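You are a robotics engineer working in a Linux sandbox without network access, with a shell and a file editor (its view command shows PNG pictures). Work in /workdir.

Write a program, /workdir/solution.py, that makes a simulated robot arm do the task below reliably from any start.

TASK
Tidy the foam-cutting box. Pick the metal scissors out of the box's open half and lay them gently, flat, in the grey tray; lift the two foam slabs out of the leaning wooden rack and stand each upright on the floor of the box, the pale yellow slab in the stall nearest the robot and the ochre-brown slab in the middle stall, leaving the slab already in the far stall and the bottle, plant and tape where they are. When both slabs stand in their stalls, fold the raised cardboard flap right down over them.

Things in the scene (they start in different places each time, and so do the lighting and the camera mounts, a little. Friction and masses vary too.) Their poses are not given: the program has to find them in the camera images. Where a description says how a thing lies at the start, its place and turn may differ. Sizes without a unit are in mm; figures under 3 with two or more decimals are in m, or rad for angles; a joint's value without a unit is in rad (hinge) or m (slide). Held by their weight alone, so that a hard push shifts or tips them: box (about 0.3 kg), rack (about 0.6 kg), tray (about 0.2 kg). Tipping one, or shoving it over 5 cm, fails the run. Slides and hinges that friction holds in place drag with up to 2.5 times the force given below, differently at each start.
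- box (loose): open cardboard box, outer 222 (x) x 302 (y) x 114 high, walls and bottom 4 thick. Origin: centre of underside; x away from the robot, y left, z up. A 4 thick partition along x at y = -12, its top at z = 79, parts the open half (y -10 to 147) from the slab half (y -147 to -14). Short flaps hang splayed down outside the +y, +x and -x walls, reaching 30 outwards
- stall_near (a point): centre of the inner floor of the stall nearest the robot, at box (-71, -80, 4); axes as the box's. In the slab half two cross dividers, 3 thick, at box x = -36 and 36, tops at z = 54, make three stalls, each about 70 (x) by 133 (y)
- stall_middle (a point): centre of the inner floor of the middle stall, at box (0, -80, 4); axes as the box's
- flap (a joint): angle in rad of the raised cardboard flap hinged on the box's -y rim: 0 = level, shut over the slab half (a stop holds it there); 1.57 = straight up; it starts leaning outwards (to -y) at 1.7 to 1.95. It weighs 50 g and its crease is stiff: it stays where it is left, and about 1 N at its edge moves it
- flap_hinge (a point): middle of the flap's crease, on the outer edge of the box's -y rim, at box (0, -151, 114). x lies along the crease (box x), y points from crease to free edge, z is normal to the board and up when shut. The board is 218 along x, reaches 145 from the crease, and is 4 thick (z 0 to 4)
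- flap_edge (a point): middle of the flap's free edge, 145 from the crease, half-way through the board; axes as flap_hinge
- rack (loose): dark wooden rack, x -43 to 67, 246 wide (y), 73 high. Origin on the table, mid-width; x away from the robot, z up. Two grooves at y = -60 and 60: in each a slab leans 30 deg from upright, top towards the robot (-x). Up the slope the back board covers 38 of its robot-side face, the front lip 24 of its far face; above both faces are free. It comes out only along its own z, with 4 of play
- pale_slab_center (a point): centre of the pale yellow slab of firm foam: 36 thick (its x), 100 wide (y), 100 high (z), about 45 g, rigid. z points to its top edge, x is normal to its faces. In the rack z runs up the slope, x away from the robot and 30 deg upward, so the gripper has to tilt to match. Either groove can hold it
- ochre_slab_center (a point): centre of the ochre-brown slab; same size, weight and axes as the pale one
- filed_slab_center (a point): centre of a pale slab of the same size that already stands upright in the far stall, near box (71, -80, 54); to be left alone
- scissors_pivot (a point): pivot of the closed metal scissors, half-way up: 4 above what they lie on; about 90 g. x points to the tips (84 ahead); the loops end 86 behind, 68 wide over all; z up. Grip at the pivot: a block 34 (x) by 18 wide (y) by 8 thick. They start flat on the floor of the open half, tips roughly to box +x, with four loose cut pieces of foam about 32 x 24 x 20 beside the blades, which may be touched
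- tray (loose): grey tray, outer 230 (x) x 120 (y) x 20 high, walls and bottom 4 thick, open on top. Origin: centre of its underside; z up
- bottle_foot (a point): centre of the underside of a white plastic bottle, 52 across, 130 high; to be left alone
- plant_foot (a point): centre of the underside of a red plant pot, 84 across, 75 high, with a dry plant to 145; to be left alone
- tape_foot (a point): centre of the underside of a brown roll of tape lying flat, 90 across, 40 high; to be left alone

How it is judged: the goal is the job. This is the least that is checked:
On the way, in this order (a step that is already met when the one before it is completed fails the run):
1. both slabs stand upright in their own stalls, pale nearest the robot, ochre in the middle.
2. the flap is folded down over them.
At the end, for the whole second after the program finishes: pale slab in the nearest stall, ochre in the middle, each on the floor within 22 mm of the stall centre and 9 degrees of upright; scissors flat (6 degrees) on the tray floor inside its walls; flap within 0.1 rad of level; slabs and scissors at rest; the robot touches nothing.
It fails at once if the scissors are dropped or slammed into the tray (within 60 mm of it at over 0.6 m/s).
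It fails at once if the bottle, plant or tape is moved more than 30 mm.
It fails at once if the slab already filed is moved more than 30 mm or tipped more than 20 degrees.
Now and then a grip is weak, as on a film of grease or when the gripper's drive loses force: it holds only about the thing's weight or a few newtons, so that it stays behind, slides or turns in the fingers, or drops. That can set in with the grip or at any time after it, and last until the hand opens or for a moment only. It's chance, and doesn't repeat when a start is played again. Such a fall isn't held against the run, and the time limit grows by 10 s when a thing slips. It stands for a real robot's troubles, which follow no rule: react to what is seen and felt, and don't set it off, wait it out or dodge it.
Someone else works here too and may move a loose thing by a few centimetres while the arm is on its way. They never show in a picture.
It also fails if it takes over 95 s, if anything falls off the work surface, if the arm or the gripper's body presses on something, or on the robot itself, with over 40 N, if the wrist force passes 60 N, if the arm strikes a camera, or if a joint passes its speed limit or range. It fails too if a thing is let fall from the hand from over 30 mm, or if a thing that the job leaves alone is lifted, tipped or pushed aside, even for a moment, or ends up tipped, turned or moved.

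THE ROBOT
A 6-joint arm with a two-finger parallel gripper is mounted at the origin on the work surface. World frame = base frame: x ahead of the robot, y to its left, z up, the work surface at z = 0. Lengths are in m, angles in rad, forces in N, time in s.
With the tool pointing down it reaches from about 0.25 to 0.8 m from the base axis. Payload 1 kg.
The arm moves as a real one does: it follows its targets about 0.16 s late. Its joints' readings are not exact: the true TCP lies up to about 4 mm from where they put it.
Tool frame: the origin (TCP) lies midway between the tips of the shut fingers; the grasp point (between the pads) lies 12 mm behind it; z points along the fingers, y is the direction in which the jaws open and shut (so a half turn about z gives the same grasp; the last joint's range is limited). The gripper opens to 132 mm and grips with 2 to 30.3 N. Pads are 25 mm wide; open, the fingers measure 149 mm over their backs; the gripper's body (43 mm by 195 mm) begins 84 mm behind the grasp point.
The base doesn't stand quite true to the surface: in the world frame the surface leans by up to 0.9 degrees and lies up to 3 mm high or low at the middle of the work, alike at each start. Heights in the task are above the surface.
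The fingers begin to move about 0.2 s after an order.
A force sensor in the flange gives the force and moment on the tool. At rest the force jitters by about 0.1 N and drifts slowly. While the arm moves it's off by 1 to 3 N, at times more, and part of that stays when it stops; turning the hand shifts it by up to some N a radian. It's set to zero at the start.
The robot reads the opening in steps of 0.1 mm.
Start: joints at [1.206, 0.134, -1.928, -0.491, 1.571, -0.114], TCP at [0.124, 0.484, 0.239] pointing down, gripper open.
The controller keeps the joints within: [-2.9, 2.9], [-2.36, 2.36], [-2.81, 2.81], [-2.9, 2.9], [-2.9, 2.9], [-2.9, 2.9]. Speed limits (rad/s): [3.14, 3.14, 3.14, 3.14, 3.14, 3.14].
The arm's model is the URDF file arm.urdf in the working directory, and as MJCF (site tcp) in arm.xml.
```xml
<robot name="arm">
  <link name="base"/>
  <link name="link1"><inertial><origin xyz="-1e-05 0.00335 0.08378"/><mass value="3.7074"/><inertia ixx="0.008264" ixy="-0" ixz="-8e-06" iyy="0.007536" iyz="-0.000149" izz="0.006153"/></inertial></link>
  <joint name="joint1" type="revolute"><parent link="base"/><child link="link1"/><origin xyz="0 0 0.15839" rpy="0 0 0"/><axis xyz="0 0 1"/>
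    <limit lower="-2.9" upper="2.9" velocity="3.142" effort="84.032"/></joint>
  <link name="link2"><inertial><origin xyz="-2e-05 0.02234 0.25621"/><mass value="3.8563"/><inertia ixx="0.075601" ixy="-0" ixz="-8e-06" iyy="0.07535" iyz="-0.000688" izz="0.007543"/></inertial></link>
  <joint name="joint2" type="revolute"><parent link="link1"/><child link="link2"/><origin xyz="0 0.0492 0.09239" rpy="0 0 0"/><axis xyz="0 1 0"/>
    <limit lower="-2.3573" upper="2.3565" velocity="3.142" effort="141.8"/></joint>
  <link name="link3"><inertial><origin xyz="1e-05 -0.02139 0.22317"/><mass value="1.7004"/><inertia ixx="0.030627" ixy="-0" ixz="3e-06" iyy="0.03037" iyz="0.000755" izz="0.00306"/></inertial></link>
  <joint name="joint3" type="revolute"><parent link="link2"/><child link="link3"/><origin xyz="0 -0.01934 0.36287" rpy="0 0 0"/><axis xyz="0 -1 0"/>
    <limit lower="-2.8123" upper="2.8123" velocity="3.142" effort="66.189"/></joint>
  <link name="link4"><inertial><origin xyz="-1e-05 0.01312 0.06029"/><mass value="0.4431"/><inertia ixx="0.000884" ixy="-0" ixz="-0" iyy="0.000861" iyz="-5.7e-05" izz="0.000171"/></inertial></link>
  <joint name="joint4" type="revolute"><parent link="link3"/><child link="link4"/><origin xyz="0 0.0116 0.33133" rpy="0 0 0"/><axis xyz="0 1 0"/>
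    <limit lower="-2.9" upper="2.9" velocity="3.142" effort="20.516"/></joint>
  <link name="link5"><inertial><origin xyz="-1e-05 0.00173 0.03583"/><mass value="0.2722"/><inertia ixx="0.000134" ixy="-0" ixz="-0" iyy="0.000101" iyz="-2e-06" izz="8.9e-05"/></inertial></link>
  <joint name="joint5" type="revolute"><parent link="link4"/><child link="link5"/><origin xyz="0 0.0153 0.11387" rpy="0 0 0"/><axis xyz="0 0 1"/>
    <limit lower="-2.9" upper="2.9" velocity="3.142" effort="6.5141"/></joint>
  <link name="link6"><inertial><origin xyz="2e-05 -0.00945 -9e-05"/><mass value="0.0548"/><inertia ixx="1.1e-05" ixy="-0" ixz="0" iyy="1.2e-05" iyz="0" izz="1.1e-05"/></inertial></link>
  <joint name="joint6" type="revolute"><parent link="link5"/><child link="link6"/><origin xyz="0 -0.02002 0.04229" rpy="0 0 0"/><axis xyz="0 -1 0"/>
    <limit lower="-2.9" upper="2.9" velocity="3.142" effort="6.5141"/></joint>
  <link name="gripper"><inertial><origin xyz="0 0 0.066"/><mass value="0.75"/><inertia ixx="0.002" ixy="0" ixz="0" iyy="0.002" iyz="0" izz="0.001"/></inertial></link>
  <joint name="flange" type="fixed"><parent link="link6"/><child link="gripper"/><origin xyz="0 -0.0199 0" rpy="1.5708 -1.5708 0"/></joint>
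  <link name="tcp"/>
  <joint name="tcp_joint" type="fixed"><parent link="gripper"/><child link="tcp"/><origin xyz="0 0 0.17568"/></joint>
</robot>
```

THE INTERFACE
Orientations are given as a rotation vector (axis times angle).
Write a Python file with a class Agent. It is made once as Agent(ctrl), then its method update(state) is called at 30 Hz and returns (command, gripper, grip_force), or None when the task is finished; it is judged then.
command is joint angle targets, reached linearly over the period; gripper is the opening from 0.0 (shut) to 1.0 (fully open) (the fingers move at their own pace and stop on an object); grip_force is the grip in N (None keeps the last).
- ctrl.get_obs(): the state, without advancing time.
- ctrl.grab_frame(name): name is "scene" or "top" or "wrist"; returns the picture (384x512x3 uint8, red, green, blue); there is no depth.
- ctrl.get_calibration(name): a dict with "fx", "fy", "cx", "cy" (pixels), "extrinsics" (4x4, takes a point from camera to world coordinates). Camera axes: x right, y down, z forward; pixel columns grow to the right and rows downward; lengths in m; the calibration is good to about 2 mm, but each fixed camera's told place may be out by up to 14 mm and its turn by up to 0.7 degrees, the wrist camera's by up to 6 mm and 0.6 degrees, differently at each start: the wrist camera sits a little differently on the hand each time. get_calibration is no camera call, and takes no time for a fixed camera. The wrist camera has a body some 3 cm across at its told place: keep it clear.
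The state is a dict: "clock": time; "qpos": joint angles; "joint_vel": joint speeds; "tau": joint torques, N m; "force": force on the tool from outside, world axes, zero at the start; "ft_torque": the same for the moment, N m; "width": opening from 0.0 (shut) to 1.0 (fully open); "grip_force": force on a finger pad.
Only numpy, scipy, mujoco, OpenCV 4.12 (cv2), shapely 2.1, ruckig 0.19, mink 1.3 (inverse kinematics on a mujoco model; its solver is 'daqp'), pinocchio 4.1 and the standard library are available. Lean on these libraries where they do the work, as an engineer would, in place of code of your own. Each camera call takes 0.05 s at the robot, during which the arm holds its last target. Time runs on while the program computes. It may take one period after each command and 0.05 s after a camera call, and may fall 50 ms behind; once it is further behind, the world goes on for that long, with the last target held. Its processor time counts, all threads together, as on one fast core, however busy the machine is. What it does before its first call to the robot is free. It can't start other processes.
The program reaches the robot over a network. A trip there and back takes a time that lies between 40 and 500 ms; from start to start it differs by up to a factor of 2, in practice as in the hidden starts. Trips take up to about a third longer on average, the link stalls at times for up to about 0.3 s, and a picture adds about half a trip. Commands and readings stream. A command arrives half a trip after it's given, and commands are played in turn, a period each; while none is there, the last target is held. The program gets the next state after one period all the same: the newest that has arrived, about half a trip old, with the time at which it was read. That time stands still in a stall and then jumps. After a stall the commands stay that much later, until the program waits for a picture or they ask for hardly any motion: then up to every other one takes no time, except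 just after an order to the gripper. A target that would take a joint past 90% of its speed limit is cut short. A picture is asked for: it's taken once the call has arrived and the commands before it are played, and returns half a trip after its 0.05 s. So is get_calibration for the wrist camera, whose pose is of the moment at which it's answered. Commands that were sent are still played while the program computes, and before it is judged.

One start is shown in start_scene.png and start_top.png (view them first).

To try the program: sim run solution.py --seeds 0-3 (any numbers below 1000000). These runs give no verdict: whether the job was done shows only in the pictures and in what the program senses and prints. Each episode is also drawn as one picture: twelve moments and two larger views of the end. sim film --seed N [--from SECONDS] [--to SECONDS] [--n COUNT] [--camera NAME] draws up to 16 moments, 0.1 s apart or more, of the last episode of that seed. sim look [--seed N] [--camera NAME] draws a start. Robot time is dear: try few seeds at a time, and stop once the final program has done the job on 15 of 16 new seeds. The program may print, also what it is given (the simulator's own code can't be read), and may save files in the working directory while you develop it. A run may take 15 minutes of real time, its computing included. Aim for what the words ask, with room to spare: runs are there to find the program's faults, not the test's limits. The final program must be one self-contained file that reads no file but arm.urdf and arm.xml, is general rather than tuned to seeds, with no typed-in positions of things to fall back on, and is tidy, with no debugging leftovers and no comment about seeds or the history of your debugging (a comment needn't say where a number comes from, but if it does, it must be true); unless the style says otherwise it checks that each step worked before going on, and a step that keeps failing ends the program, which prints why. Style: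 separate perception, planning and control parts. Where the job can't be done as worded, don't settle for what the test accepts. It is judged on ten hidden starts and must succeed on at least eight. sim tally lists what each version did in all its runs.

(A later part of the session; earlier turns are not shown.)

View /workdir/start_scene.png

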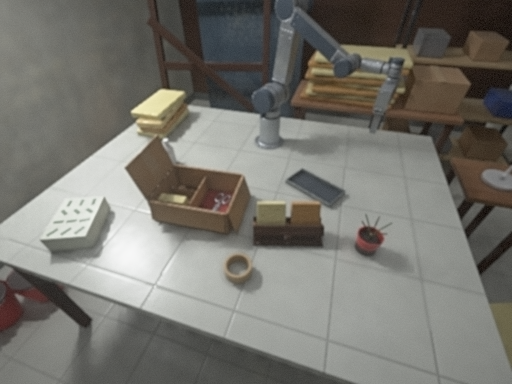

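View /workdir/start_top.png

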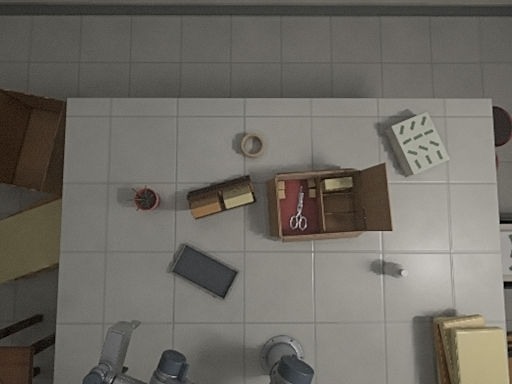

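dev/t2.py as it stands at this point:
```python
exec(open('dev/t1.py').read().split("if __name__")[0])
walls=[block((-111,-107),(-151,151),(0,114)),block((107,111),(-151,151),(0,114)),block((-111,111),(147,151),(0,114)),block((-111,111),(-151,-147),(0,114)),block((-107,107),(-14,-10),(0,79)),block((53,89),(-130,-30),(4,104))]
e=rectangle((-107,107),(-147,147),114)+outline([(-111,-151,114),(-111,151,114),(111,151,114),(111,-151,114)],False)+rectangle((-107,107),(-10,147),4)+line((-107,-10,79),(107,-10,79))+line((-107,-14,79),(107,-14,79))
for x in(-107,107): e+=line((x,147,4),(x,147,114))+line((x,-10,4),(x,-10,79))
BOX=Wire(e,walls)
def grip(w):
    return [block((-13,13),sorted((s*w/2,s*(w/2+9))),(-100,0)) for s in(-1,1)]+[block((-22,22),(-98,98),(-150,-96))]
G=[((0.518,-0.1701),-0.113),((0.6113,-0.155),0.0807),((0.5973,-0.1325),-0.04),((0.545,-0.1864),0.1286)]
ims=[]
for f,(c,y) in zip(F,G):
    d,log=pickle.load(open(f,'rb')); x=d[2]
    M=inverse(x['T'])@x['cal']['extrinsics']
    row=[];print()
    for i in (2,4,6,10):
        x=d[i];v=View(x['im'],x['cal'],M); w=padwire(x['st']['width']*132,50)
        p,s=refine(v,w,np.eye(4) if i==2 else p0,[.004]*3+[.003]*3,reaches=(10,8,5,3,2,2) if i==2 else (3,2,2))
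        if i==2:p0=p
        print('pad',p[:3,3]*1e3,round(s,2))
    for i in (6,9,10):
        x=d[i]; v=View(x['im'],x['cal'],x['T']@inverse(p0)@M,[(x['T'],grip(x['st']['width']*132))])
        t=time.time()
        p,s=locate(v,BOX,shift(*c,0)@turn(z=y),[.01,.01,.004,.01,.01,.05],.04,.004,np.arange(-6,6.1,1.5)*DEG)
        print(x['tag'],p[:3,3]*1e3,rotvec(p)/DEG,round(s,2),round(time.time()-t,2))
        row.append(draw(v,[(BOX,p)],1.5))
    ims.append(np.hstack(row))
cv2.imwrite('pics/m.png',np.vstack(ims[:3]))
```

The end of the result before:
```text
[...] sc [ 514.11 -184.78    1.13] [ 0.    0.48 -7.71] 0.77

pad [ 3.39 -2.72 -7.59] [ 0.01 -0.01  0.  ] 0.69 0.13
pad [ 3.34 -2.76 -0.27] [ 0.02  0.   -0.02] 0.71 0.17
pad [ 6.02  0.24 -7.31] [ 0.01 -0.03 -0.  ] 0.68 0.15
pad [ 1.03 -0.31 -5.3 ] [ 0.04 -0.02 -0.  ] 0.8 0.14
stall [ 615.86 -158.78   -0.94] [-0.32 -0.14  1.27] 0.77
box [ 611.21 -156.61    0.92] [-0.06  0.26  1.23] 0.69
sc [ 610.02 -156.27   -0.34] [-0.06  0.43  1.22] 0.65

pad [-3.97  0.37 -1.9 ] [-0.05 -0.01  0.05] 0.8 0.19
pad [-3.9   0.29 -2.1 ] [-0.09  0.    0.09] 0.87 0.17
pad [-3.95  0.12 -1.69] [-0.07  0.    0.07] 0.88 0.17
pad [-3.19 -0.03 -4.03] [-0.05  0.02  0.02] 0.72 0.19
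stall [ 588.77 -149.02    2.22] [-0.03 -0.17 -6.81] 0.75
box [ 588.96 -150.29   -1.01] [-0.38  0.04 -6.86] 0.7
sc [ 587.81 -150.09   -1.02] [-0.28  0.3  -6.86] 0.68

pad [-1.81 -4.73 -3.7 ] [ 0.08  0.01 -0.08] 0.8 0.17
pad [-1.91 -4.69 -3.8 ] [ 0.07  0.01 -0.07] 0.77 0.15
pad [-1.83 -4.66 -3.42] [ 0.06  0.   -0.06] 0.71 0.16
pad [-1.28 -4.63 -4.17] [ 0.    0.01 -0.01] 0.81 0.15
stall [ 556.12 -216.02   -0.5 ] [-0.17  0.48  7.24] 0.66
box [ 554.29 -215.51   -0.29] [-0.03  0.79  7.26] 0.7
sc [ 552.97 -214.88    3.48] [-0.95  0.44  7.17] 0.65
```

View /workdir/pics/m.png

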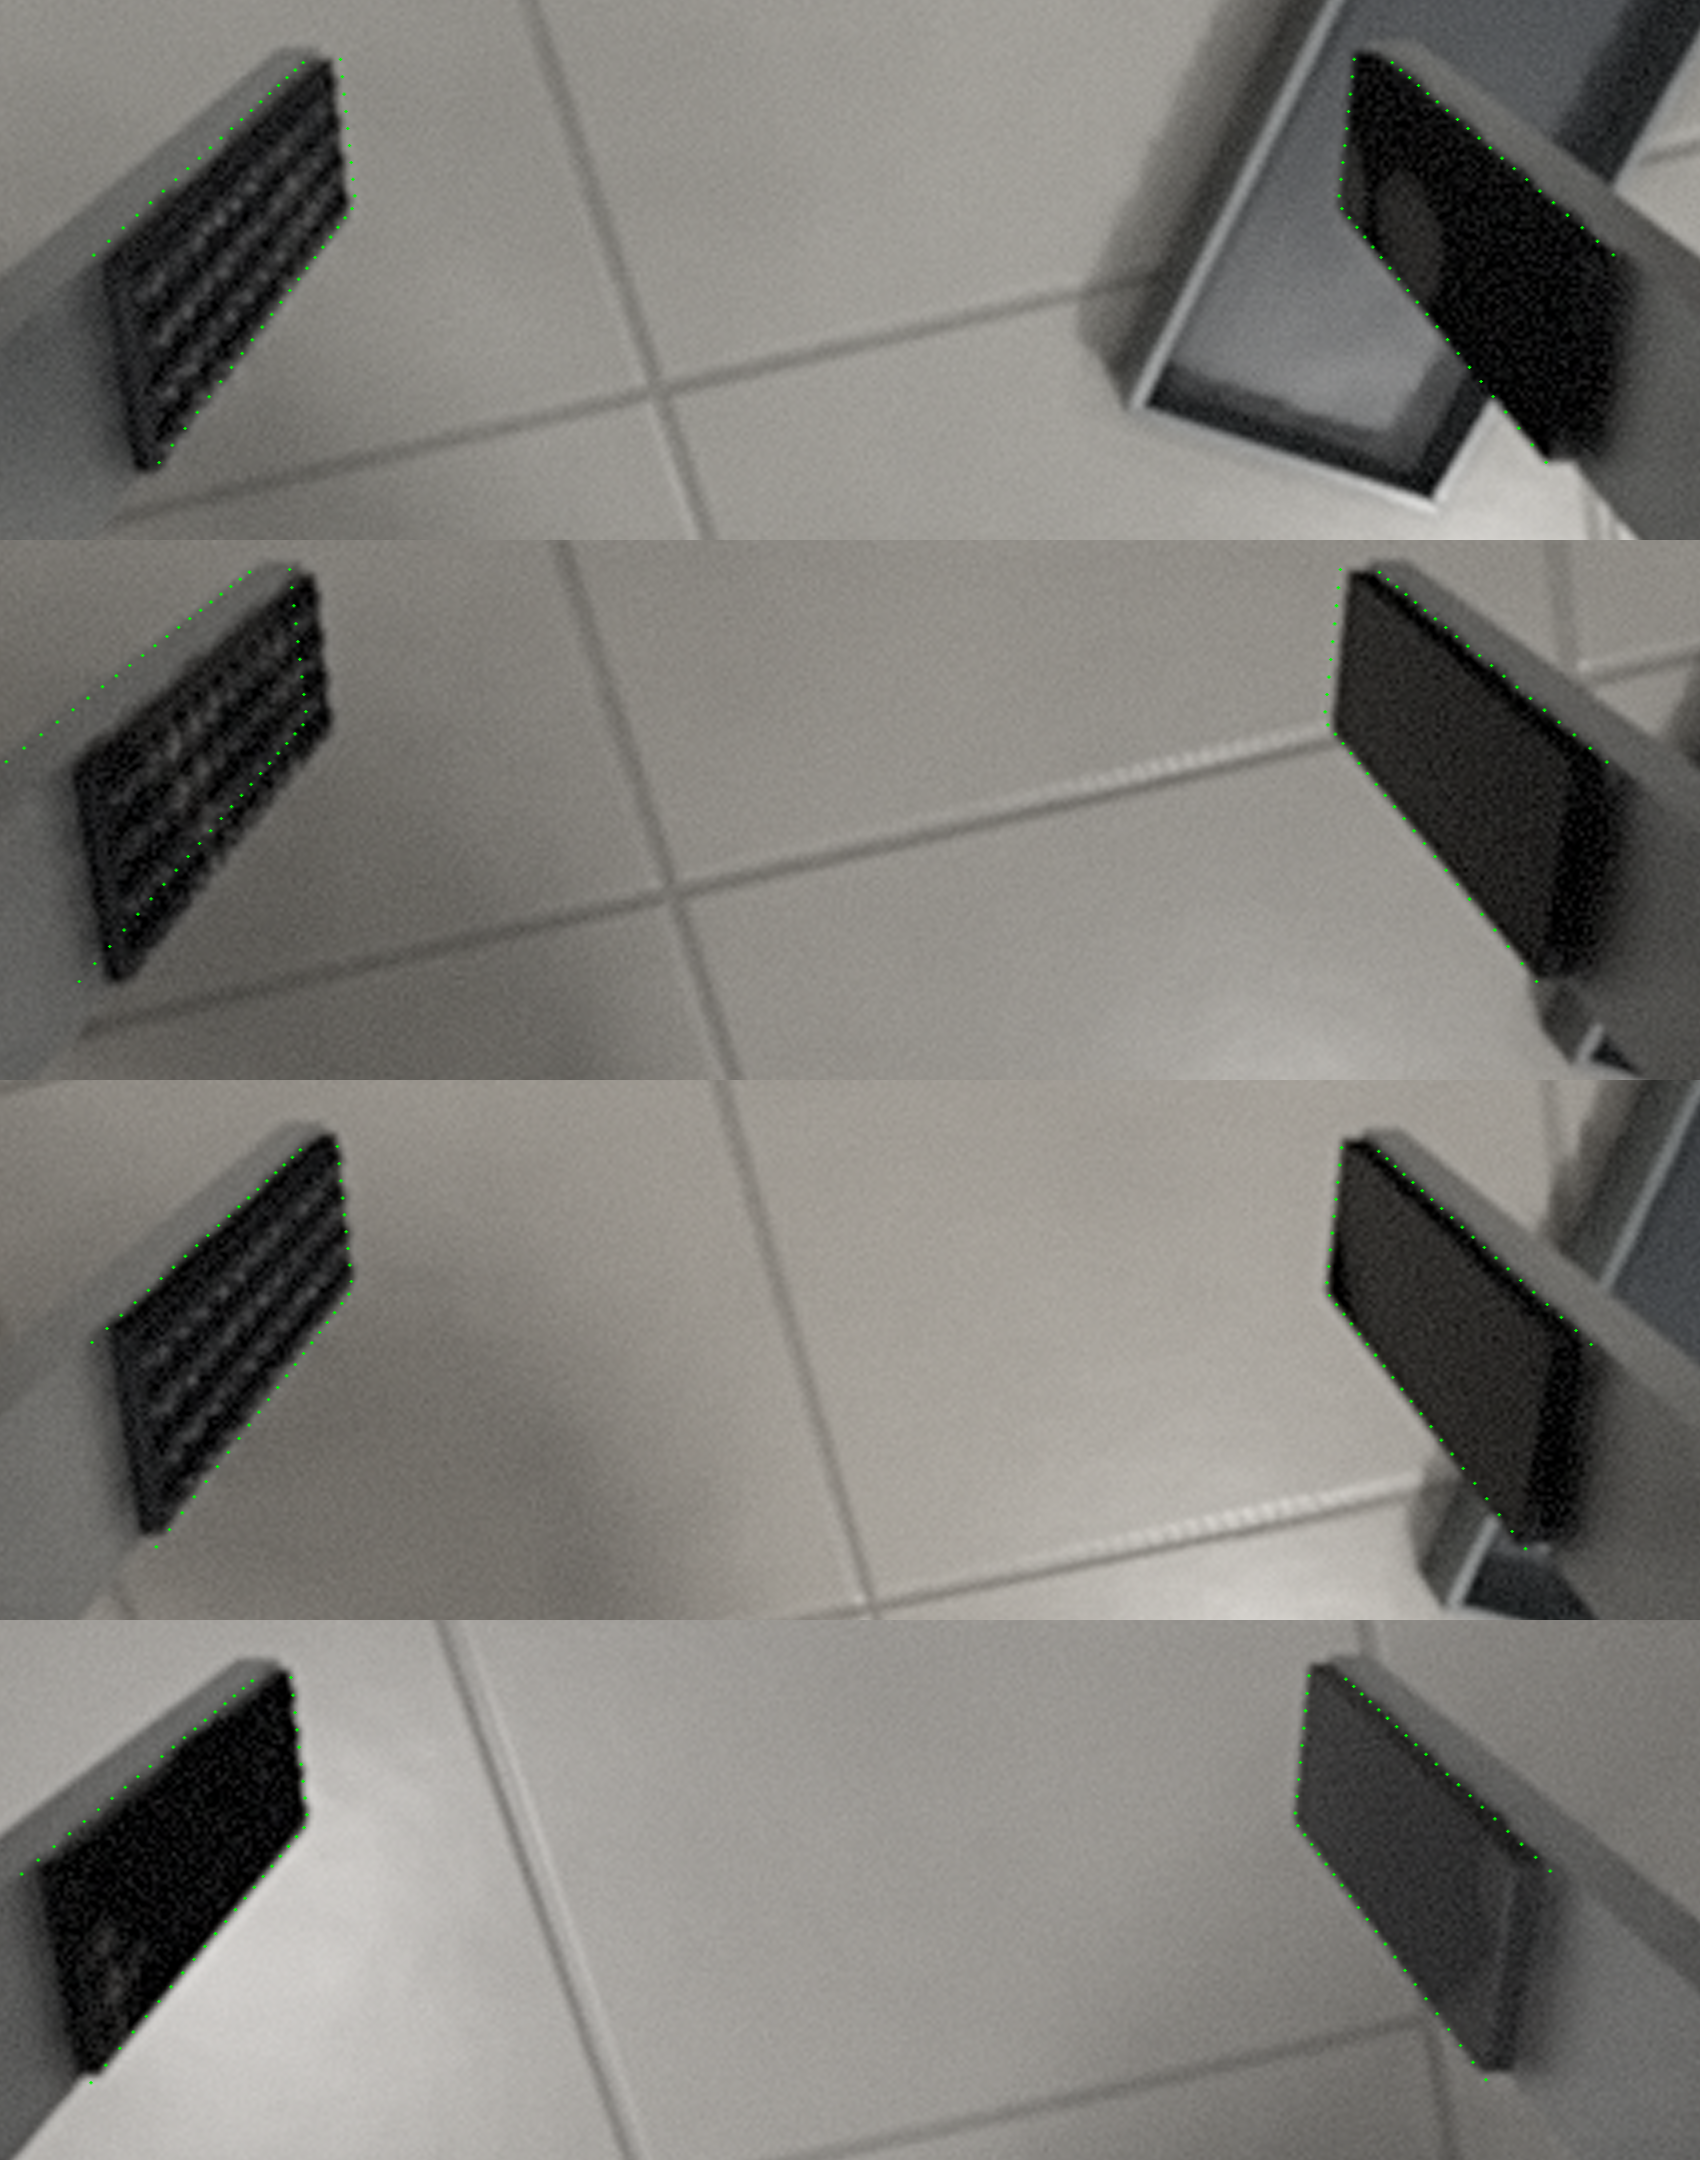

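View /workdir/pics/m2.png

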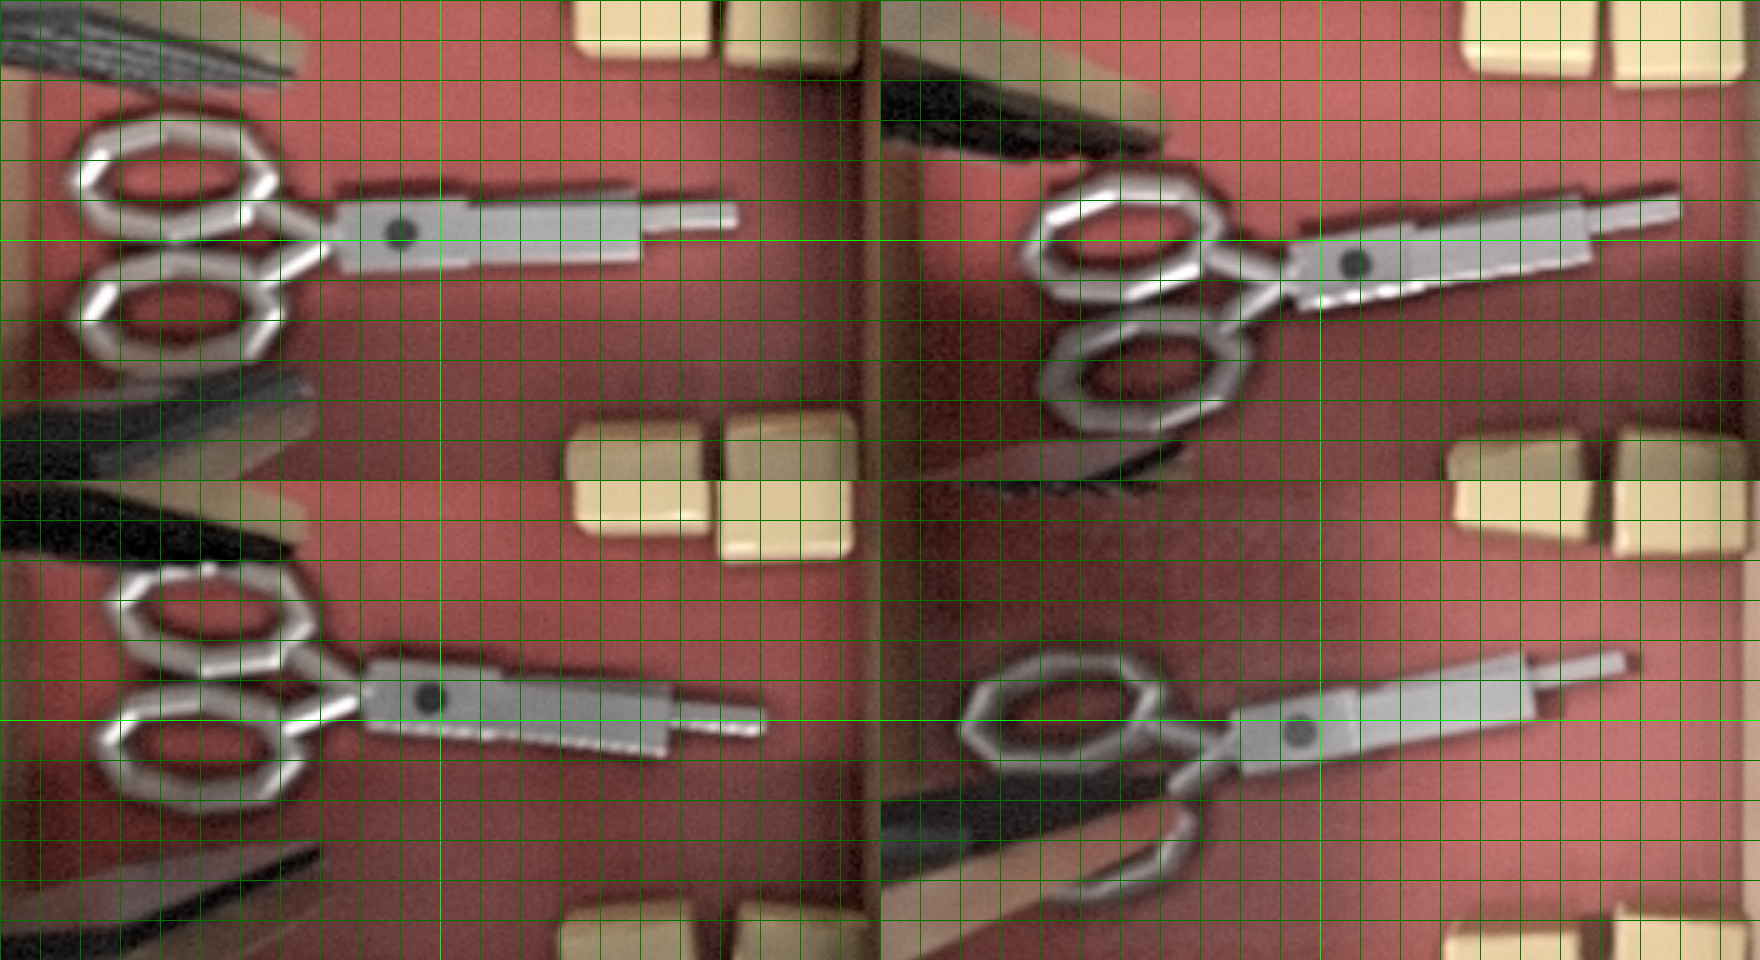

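```bash
cd /workdir; cat > dev/p4_control.py <<'E'
# ======================================================================================
# Control: the arm, the fingers and the cameras. Every action is a generator that yields
# once per control period.
# ======================================================================================
class Kinematics:
    def __init__(self):
        self.configuration = mink.Configuration(mujoco.MjModel.from_xml_path("arm.xml"))
        self.limits = [mink.ConfigurationLimit(self.configuration.model, min_distance_from_limits=0.03)]
        self.task = mink.FrameTask("tcp", "site", position_cost=1.0, orientation_cost=0.3)

    def forward(self, joints):
        self.configuration.update(np.array(joints))
        return self.configuration.get_transform_frame_to_world("tcp", "site").as_matrix()

    def solve(self, pose, joints):
        """Joint angles near the given ones that put the tool at the pose; None if there are none."""
        self.configuration.update(np.array(joints))
        self.task.set_target(mink.SE3.from_matrix(pose))
        for _ in range(12):
            change = mink.solve_ik(self.configuration, [self.task], 1.0, "daqp", 1e-7, limits=self.limits)
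            self.configuration.integrate_inplace(change, 1.0)
            if np.abs(change).max() < 2e-3:
                break
        error = self.task.compute_error(self.configuration)
        return self.configuration.q.copy() if np.abs(error).max() < 2e-3 else None


def progress(length, speed, acceleration):
    """The share of a stretch covered after each period of a jerk-limited move along it."""
    length = max(length, 1e-5)
    request, trajectory = ruckig.InputParameter(1), ruckig.Trajectory(1)
    request.current_position, request.target_position = [0.0], [length]
    request.max_velocity, request.max_acceleration, request.max_jerk = [speed], [acceleration], [8 * acceleration]
    ruckig.Ruckig(1).calculate(request, trajectory)
    times = np.minimum(np.arange(1, np.ceil(trajectory.duration / DT) + 1) * DT, trajectory.duration)
    return np.array([trajectory.at_time(t)[0][0] for t in times]) / length


class Arm:
    TURN_RADIUS = 0.25  # a turn of the tool takes as long as a move along an arc of this radius
    OVERLAP = 6  # periods for which one leg of a move runs into the next

    def __init__(self):
        self.kinematics = Kinematics()
        self.state = self.joints = self.goal = None
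        self.opening, self.squeeze = JAW_RANGE, 30.0
        self.forces = deque(maxlen=6)

    def sense(self, state):
        self.state = state
        self.forces.append(np.array(state["force"]))
        if self.joints is None:
            self.joints = np.array(state["qpos"])
            self.goal = self.kinematics.forward(self.joints)

    def command(self):
        return self.joints, self.opening / JAW_RANGE, self.squeeze

    @property
    def pose(self):
        return self.kinematics.forward(self.state["qpos"])

    @property
    def width(self):
        return self.state["width"] * JAW_RANGE

    def force(self, periods=2):
        return np.mean(list(self.forces)[-periods:], axis=0)

    def aim(self, pose):
        joints = self.kinematics.solve(pose, self.joints)
        if joints is None or np.abs(joints - self.joints).max() > 0.2:
            raise Setback("the arm cannot reach the place it needs")
        self.joints, self.goal = joints, pose

    def wait(self, seconds):
        for _ in range(round(seconds / DT)):
            yield

    def settle(self):
        """Wait until the arm has caught up with its target and stands still."""
        for _ in range(45):
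            yield
            if (np.abs(self.state["qpos"] - self.joints).max() < 3e-3
                    and np.abs(self.state["joint_vel"]).max() < 0.015):
                return

    def move(self, *poses, speed=0.45, acceleration=1.2, stop=None):
        """Move along straight legs with rounded corners. Returns True if stop() cut the move short."""
        start = previous = self.goal
        legs, period = [], 0
        for pose in poses:
            slide, spin = pose[:3, 3] - previous[:3, 3], rotvec(pose @ inverse(previous))
            shares = progress(max(np.linalg.norm(slide), self.TURN_RADIUS * np.linalg.norm(spin)),
                              speed, acceleration)
            period = max(period - min(self.OVERLAP, len(shares) // 2), 0)
            legs.append((period, shares, slide, spin))
            period += len(shares)
            previous = pose
        for now in range(period):
            pose = start.copy()
            for begin, shares, slide, spin in legs:
                if now >= begin:
                    share = shares[min(now - begin, len(shares) - 1)]
                    pose[:3, :3] = turn(*spin * share)[:3, :3] @ pose[:3, :3]
                    pose[:3, 3] += slide * share
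            self.aim(pose)
            yield
            if stop and stop():
                return True
        return False

E
cat > dev/p2_models.py <<'E'
JAW_RANGE=0.132
class Setback(Exception): pass
def calibrate_mount(view, width):
    """Where the wrist camera really sits, from the dark finger pads in a view told in the tool frame."""
    inside, outside = [], []
    for side in (-1, 1):
        y = side * width / 2 / MM
        for z in np.arange(-46, -2, 3):
            inside += [(-10, y, z), (10, y + 2 * side, z)]
            outside += [(-12, y, z), (12, y + 3 * side, z)]
        for x in np.arange(-9, 10, 1.5):
            inside.append((x, y + 0.7 * side, 0))
            outside.append((x, y - 0.7 * side, 0))
    points = np.array([inside, outside]) * MM
    brightness = np.sqrt(view.smooth.mean(2))
    offset = np.zeros(3)
    for reach, step in ((9 * MM, 1.5 * MM), (1.5 * MM, 0.3 * MM)):
        offsets = offset + np.array(list(product(np.arange(-reach, reach + step / 2, step), repeat=3)))
        dark, light = (view.sample(brightness, view.project(offsets[:, None] + side)) for side in points)
        offset = offsets[(light - dark).mean(1).argmax()]
    return shift(*-offset) @ view.pose
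E
cat > dev/t4.py <<'E'
exec(open('dev/t2.py').read().split("ims=[]")[0]);exec(open('dev/p2_models.py').read())
for f,(c,y) in zip(F,G):
    d,log=pickle.load(open(f,'rb')); x=d[2]
    M=inverse(x['T'])@x['cal']['extrinsics']
    print()
    for i in (2,3,9,4):
        x=d[i];v=View(x['im'],x['cal'],M); t=time.time(); m=calibrate_mount(v,x['st']['width']*.132)
        if i==2:m0=m
        print('pad',(M-m)[:3,3]*1e3,round(time.time()-t,2))
    for i in (6,9,10):
        x=d[i]; v=View(x['im'],x['cal'],x['T']@m0,[(x['T'],grip(x['st']['width']*132))])
        p,s=locate(v,BOX,shift(*c,0)@turn(z=y),[.01,.01,.004,.01,.01,.05],.04,.004,np.arange(-6,6.1,1.5)*DEG)
        print(x['tag'],p[:3,3]*1e3,rotvec(p)/DEG,round(s,2))
E
python dev/t4.py
cat > dev/touch.py <<'E'
exec(open('dev/t2.py').read().split("ims=[]")[0]);exec(open('dev/p2_models.py').read());exec(open('dev/p4_control.py').read())
S={};exec(open('dev/survey.py').read(),S)
DOWN=turn(x=np.pi)
class Agent:
    def __init__(s,c): s.c=c;s.a=Arm();s.g=s.run()
    def update(s,st):
        s.a.sense(st)
        try: next(s.g)
        except StopIteration: return None
        return s.a.command()
    def look(s):
        yield from s.a.settle()
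        T=s.a.pose
        return View(s.c.grab_frame('wrist'),s.cal,T@s.M,[(T,grip(s.a.width*1e3))])
    def touch(s,T,b):
        a=s.a
        yield from a.settle(); yield from a.wait(.2); f0=a.force(6); L=[]
        def stop():
            L.append((a.state['clock'],(inverse(b)@a.goal)[2,3]*1e3,(inverse(b)@a.pose)[2,3]*1e3,*(a.force(1)-f0),*a.state['ft_torque'])); return (a.force(1)-f0)[2]>3
        r=yield from a.move(T,speed=.008,stop=stop)
        for i in range(10): stop(); yield
        print(r);print(np.array(L)[-20:]); print(np.array(L)[:-20:10,:6])
    def run(s):
        a=s.a;c=s.c
        (bc,by),_,_=S['coarse'](c.grab_frame('top'),c.get_calibration('top'))
        s.cal=c.get_calibration('wrist'); s.M=calibrate_mount(View(c.grab_frame('wrist'),s.cal,inverse(a.pose)@s.cal['extrinsics']),a.width)
        b=shift(*bc,0)@turn(z=by)
        yield from a.move(b@shift(0,.06,.2)@DOWN)
        v=yield from s.look()
        b,sc=locate(v,BOX,b,[.01,.01,.004,.01,.01,.05],.04,.004,np.arange(-6,6.1,1.5)*DEG); print(b[:3,3],sc); b=level(b)
        a.opening=.04
        yield from a.move(b@shift(-.003,.071,.16)@DOWN,b@shift(-.003,.071,.026)@DOWN)
        yield from s.touch(b@shift(-.003,.071,0)@DOWN,b)
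        a.opening=0
        yield from a.move(b@shift(-.003,.071,.04)@DOWN,b@shift(-.003,.035,.04)@DOWN,b@shift(-.003,.035,.012)@DOWN,speed=.1)
        yield from s.touch(b@shift(-.003,.035,-.004)@DOWN,b)
        yield from a.move(b@shift(-.003,.035,.04)@DOWN)
E
sim run dev/touch.py --seeds 0 | cut -c1-200
```

```text

pad [-2.4  1.2 -4.8] 0.16
pad [-2.1  1.2 -4.8] 0.1
pad [-2.7  1.2 -4.5] 0.11
pad [-2.1  1.5 -4.8] 0.05
stall [ 513.03 -186.1     1.9 ] [-0.19 -0.06 -7.63] 0.74
box [ 514.69 -184.08    2.44] [-0.28  0.25 -7.76] 0.64
sc [ 514.06 -185.08   -1.4 ] [ 0.23  0.56 -7.69] 0.77

pad [ 1.2 -0.6 -5.4] 0.06
pad [ 1.2 -0.6 -5.4] 0.05
pad [ 1.2 -0.3 -6.3] 0.05
pad [ 1.5 -0.3 -6.9] 0.05
stall [ 615.82 -156.87   -3.04] [-0.32  0.11  1.26] 0.78
box [ 614.13 -154.36   -1.44] [0.16 0.17 1.25] 0.69
sc [ 612.85 -155.2    -1.35] [-0.1   0.5   1.21] 0.71

pad [-3.6  0.3 -2.1] 0.11
pad [-3.6  0.3 -2.4] 0.04
pad [-3.6 -0.  -1.8] 0.07
pad [-3.3  0.3 -3.6] 0.04
stall [ 589.03 -149.47    2.07] [-0.04 -0.19 -6.86] 0.75
box [ 588.49 -150.55   -1.07] [-0.44  0.04 -6.91] 0.7
sc [ 587.32 -150.11   -0.55] [-0.46  0.29 -6.92] 0.68

pad [-1.8 -4.8 -4.2] 0.06
pad [-1.8 -4.5 -4.2] 0.05
pad [-1.5 -4.5 -3.9] 0.04
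pad [-1.2 -4.5 -4.8] 0.1
stall [ 555.92 -215.86   -0.85] [-0.14  0.52  7.34] 0.66
box [ 554.37 -215.25   -0.91] [0.01 0.8  7.34] 0.7
sc [ 553.84 -216.05   -1.6 ] [-0.2   0.63  7.27] 0.67
seed 0: ran (11.16 s, 0.05 s of it while the program computed)
  peaks (forces smoothed over 0.04 s; joint_speed as a share of its limit): {'wrist_N': 13.77, 'joint_speed': 0.38}
  printed:
    [(7961, array([ 0.5119, -0.2224]), 0.455487996339798, 0.2554968297481537, np.float64(1.4583600624167323)), (1787, array([0.5212, 0.38  ]), 0.24077108502388, 0.10032112896442413, np.float64(2.34907
    [ 0.5142 -0.1846 -0.001 ] 0.6812962580487553
    True
    [[ 5.725  19.2976 21.0608  0.5872 -0.3674  0.0674 -0.3144 -0.2424 -0.1015]
     [ 5.7583 19.0309 20.7895  0.3439 -0.1079 -0.1217 -0.3052 -0.2261 -0.1029]
     [ 5.7917 18.7643 20.5003  0.3754 -0.2107  0.0647 -0.3054 -0.2301 -0.0964]
     [ 5.825  18.4976 20.2335  0.1793  0.0746 -0.2383 -0.2955 -0.227  -0.1004]
     [ 5.85   18.2309 20.0355  0.2894  0.2507 -0.3334 -0.2933 -0.2311 -0.0867]
     [ 5.8833 17.9643 19.7496  0.4213  0.0055  0.0567 -0.3027 -0.2385 -0.0929]
     [ 5.9167 17.6976 19.4655  0.5494 -0.094  -0.0468 -0.3165 -0.2428 -0.0969]
     [ 5.9583 17.4309 19.1205  0.3896  0.0355 -0.074  -0.2989 -0.2435 -0.0975]
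     [ 5.9917 17.1643 18.9309  0.1027  0.4915  1.5949 -0.1541 -0.2356 -0.0638]
     [ 6.025  16.8976 18.8356 -1.4372  0.654   3.9151  0.0419 -0.1445  0.0374]
     [ 6.025  16.8976 18.8356 -1.4372  0.654   3.9151  0.0419 -0.1445  0.0374]
     [ 6.0667 16.8976 18.7763 -2.4038  0.9423  5.9439  0.2157 -0.0967  0.1291]
     [ 6.0917 16.8976 18.7601 -2.1823  0.6325  6.0962  0.2367 -0.1143  0.1091]
     [ 6.125  16.8976 18.7316 -2.7663  0.4627  7.4097  0.3184 -0.1051  0.1289]
     [ 6.1583 16.8976 18.6688 -3.1343  0.3892  8.6509  0.3975 -0.0921  0.1537]
     [ 6.1917 16.8976 18.6136 -3.2799 -0.0792  9.5976  0.4586 -0.0932  0.1732]
     [ 6.225  16.8976 18.6052 -3.5595 -0.3448 10.2858  0.5029 -0.0813  0.1887]
     [ 6.25   16.8976 18.5825 -3.6715 -0.1134 10.7016  0.5316 -0.0786  0.1964]
     [ 6.2917 16.8976 18.5596 -3.6816 -0.265  10.8347  0.5469 -0.0779  0.2014]
     [ 6.3333 16.8976 18.576  -3.5361 -0.0217 10.8529  0.5585 -0.0709  0.2052]]
    [[ 4.9    25.941  26.7434  0.1446  0.0779 -0.1346]
     [ 5.225  23.2976 25.2447  0.048  -0.236   0.1184]
     [ 5.5583 20.6309 22.4587  0.261   0.0093  0.0602]]
    True
    [[ 8.6     7.4309  9.2116 -0.0875 -0.4573  0.0783 -0.3154 -0.2356 -0.0954]
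     [ 8.625   7.1643  9.0555 -0.2019 -0.7337 -0.0775 -0.3128 -0.2322 -0.0955]
     [ 8.6583  6.8976  8.8213 -0.3877 -0.6644 -0.0631 -0.3018 -0.228  -0.0938]
     [ 8.6917  6.6309  8.5919 -0.4373 -0.3502  0.211  -0.3018 -0.2252 -0.0873]
     [ 8.725   6.3643  8.3149 -0.0364 -0.2692  0.3653 -0.3004 -0.2196 -0.0933]
     [ 8.7583  6.0976  8.0411  0.209  -0.0402  0.136  -0.2988 -0.2381 -0.1014]
     [ 8.7917  5.8309  7.712   0.0331 -0.2591  0.1192 -0.2995 -0.2336 -0.1035]
     [ 8.825   5.5643  7.4568 -0.3004 -0.0803 -0.1988 -0.3015 -0.2259 -0.0944]
     [ 8.8583  5.2976  7.2184 -1.4779  0.2953  2.7317 -0.2051  0.0253 -0.107 ]
     [ 8.9     5.0309  7.1801 -3.3001  1.0067  6.7612 -0.0431  0.4172 -0.1068]
     [ 8.9     5.0309  7.1801 -3.3001  1.0067  6.7612 -0.0431  0.4172 -0.1068]
     [ 8.9333  5.0309  7.1758 -4.3605  1.3962  8.1516  0.0062  0.5435 -0.1086]
     [ 8.9583  5.0309  7.1129 -4.4599  1.2445  9.1031  0.0304  0.6222 -0.1126]
     [ 8.9833  5.0309  7.1464 -4.4536  1.2289  9.6124  0.0354  0.5941 -0.1103]
     [ 9.025   5.0309  7.1342 -4.9718  1.3598 10.8659  0.0654  0.6951 -0.1091]
     [ 9.05    5.0309  7.1416 -5.42    1.3126 11.3425  0.0887  0.7404 -0.1082]
     [ 9.0917  5.0309  7.1333 -5.7276  1.5898 12.4447  0.1182  0.7934 -0.1096]
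     [ 9.125   5.0309  7.1236 -5.5038  1.8085 12.8164  0.1305  0.8082 -0.1175]
     [ 9.1583  5.0309  7.1321 -5.4016  1.9155 12.7314  0.135   0.814  -0.1251]
     [ 9.1917  5.0309  7.1134 -5.6142  1.635  12.9093  0.1305  0.8255 -0.1209]]
    [[ 8.0167 11.941  12.2837  0.0469 -0.1625  0.165 ]
     [ 8.35    9.2976 11.3278 -0.4746 -0.7169  0.7422]]
seed 0 drawn, picture: /workdir/pics/film_7_0.png
1 run
```

```bash
cd /workdir; sed -i 's/    points = np.array(\[inside, outside\]) \* MM/    points = (np.array([inside, outside]) - [0, 0, 3.5]) * MM/' dev/p2_models.py
cat > dev/t5.py <<'E'
exec(open('dev/t2.py').read().split("ims=[]")[0]);exec(open('dev/p2_models.py').read())
RK=[((0.5212,0.38),0.778),((0.6565,0.2185),.3596),((0.6353,0.2325),.0658),((0.5462,0.2869),.540)]
TR=[((0.2942,0.3293),0.9517),((0.4278,0.2279),.968),((0.3909,0.2628),1.047),((0.4067,0.1243),1.0925)]
TOP=Wire(rectangle((-18,18),(-50,50),0),spacing=4*MM)
TRAY=Wire(rectangle((-115,115),(-60,60),20)+rectangle((-111,111),(-56,56),20))
ims=[]
for f,(c,y),(tc,ty) in zip(F,RK,TR):
    d,log=pickle.load(open(f,'rb')); x=d[2]
    M=inverse(x['T'])@x['cal']['extrinsics']; m0=calibrate_mount(View(x['im'],x['cal'],M),.132)
    V=lambda i:View(d[i]['im'],d[i]['cal'],d[i]['T']@m0,[(d[i]['T'],grip(d[i]['st']['width']*132))])
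    print();row=[]
    R=shift(*c,0)@turn(z=y)
    for i,yy in((4,.06),(5,-.06)):
        v=V(i)
        p,s=locate(v,TOP,R@shift(-.025,yy,.11)@turn(y=-30*DEG),[.01,.01,.02,.005,.005,.05],.04,.004,np.arange(-6,6.1,3)*DEG)
        col=v.colours(apply(p,np.array(list(product((-.01,0,.01),(-.03,0,.03),(0,)))))).mean(0)
        print((inverse(R)@p)[:3,3]*1e3,rotvec(inverse(R@turn(y=-30*DEG))@p)/DEG,round(s,2),col,(col[0]-col[1])/(col[0]-col[2]))
        row.append(draw(v,[(TOP,p)],1.5))
    v=V(3);p,s=locate(v,TRAY,shift(*tc,0)@turn(z=ty),[.01,.01,.004,.01,.01,.05],.048,.004,np.arange(-6,6.1,3)*DEG)
    print('tray',p[:3,3]*1e3,rotvec(p)/DEG,s);row.append(draw(v,[(TRAY,p)],1.5))
    ims.append(np.hstack(row))
cv2.imwrite('pics/m.png',np.vstack(ims[1:]))
E
python dev/t5.py
```

View /workdir/pics/m.png

```text

[-38.7   65.38 123.36] [-0.    0.   -0.31] 0.88 [210.25 200.56 162.45] 0.20261964
[-39.14 -43.11 123.12] [-1.5   0.03 -0.58] 0.8 [177.88 143.8  107.98] 0.48757204
tray [279.57 324.28   1.72] [-0.01  0.12 54.98] 0.6942363242485918

[-27.99  75.94 122.36] [-0.01  0.    0.33] 0.94 [189.73 180.29 144.14] 0.20699716
[-23.62 -50.13 118.05] [ 0.01 -0.   -0.06] 0.78 [184.38 149.74 113.89] 0.49135363
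tray [410.19 260.64   0.67] [-0.05  0.09 55.36] 0.7621635847298854

[-46.31  70.54 123.4 ] [-0.01 -0.   -0.06] 0.83 [188.98 179.99 143.75] 0.1988743
[-43.25 -52.71 120.34] [0.02 0.   0.04] 0.8 [182.92 147.38 109.34] 0.48295885
tray [398.65 251.32   1.05] [-0.06  0.11 59.74] 0.6672227125356378

[-30.81  47.   122.38] [-0.    0.   -0.25] 0.81 [162.07 130.1   97.94] 0.4985898
[-31.54 -54.36 123.69] [-0.    0.   -0.33] 0.74 [159.86 147.7  117.52] 0.28727752
tray [420.39 107.08   1.59] [-0.04  0.14 62.66] 0.6953489492124856
```

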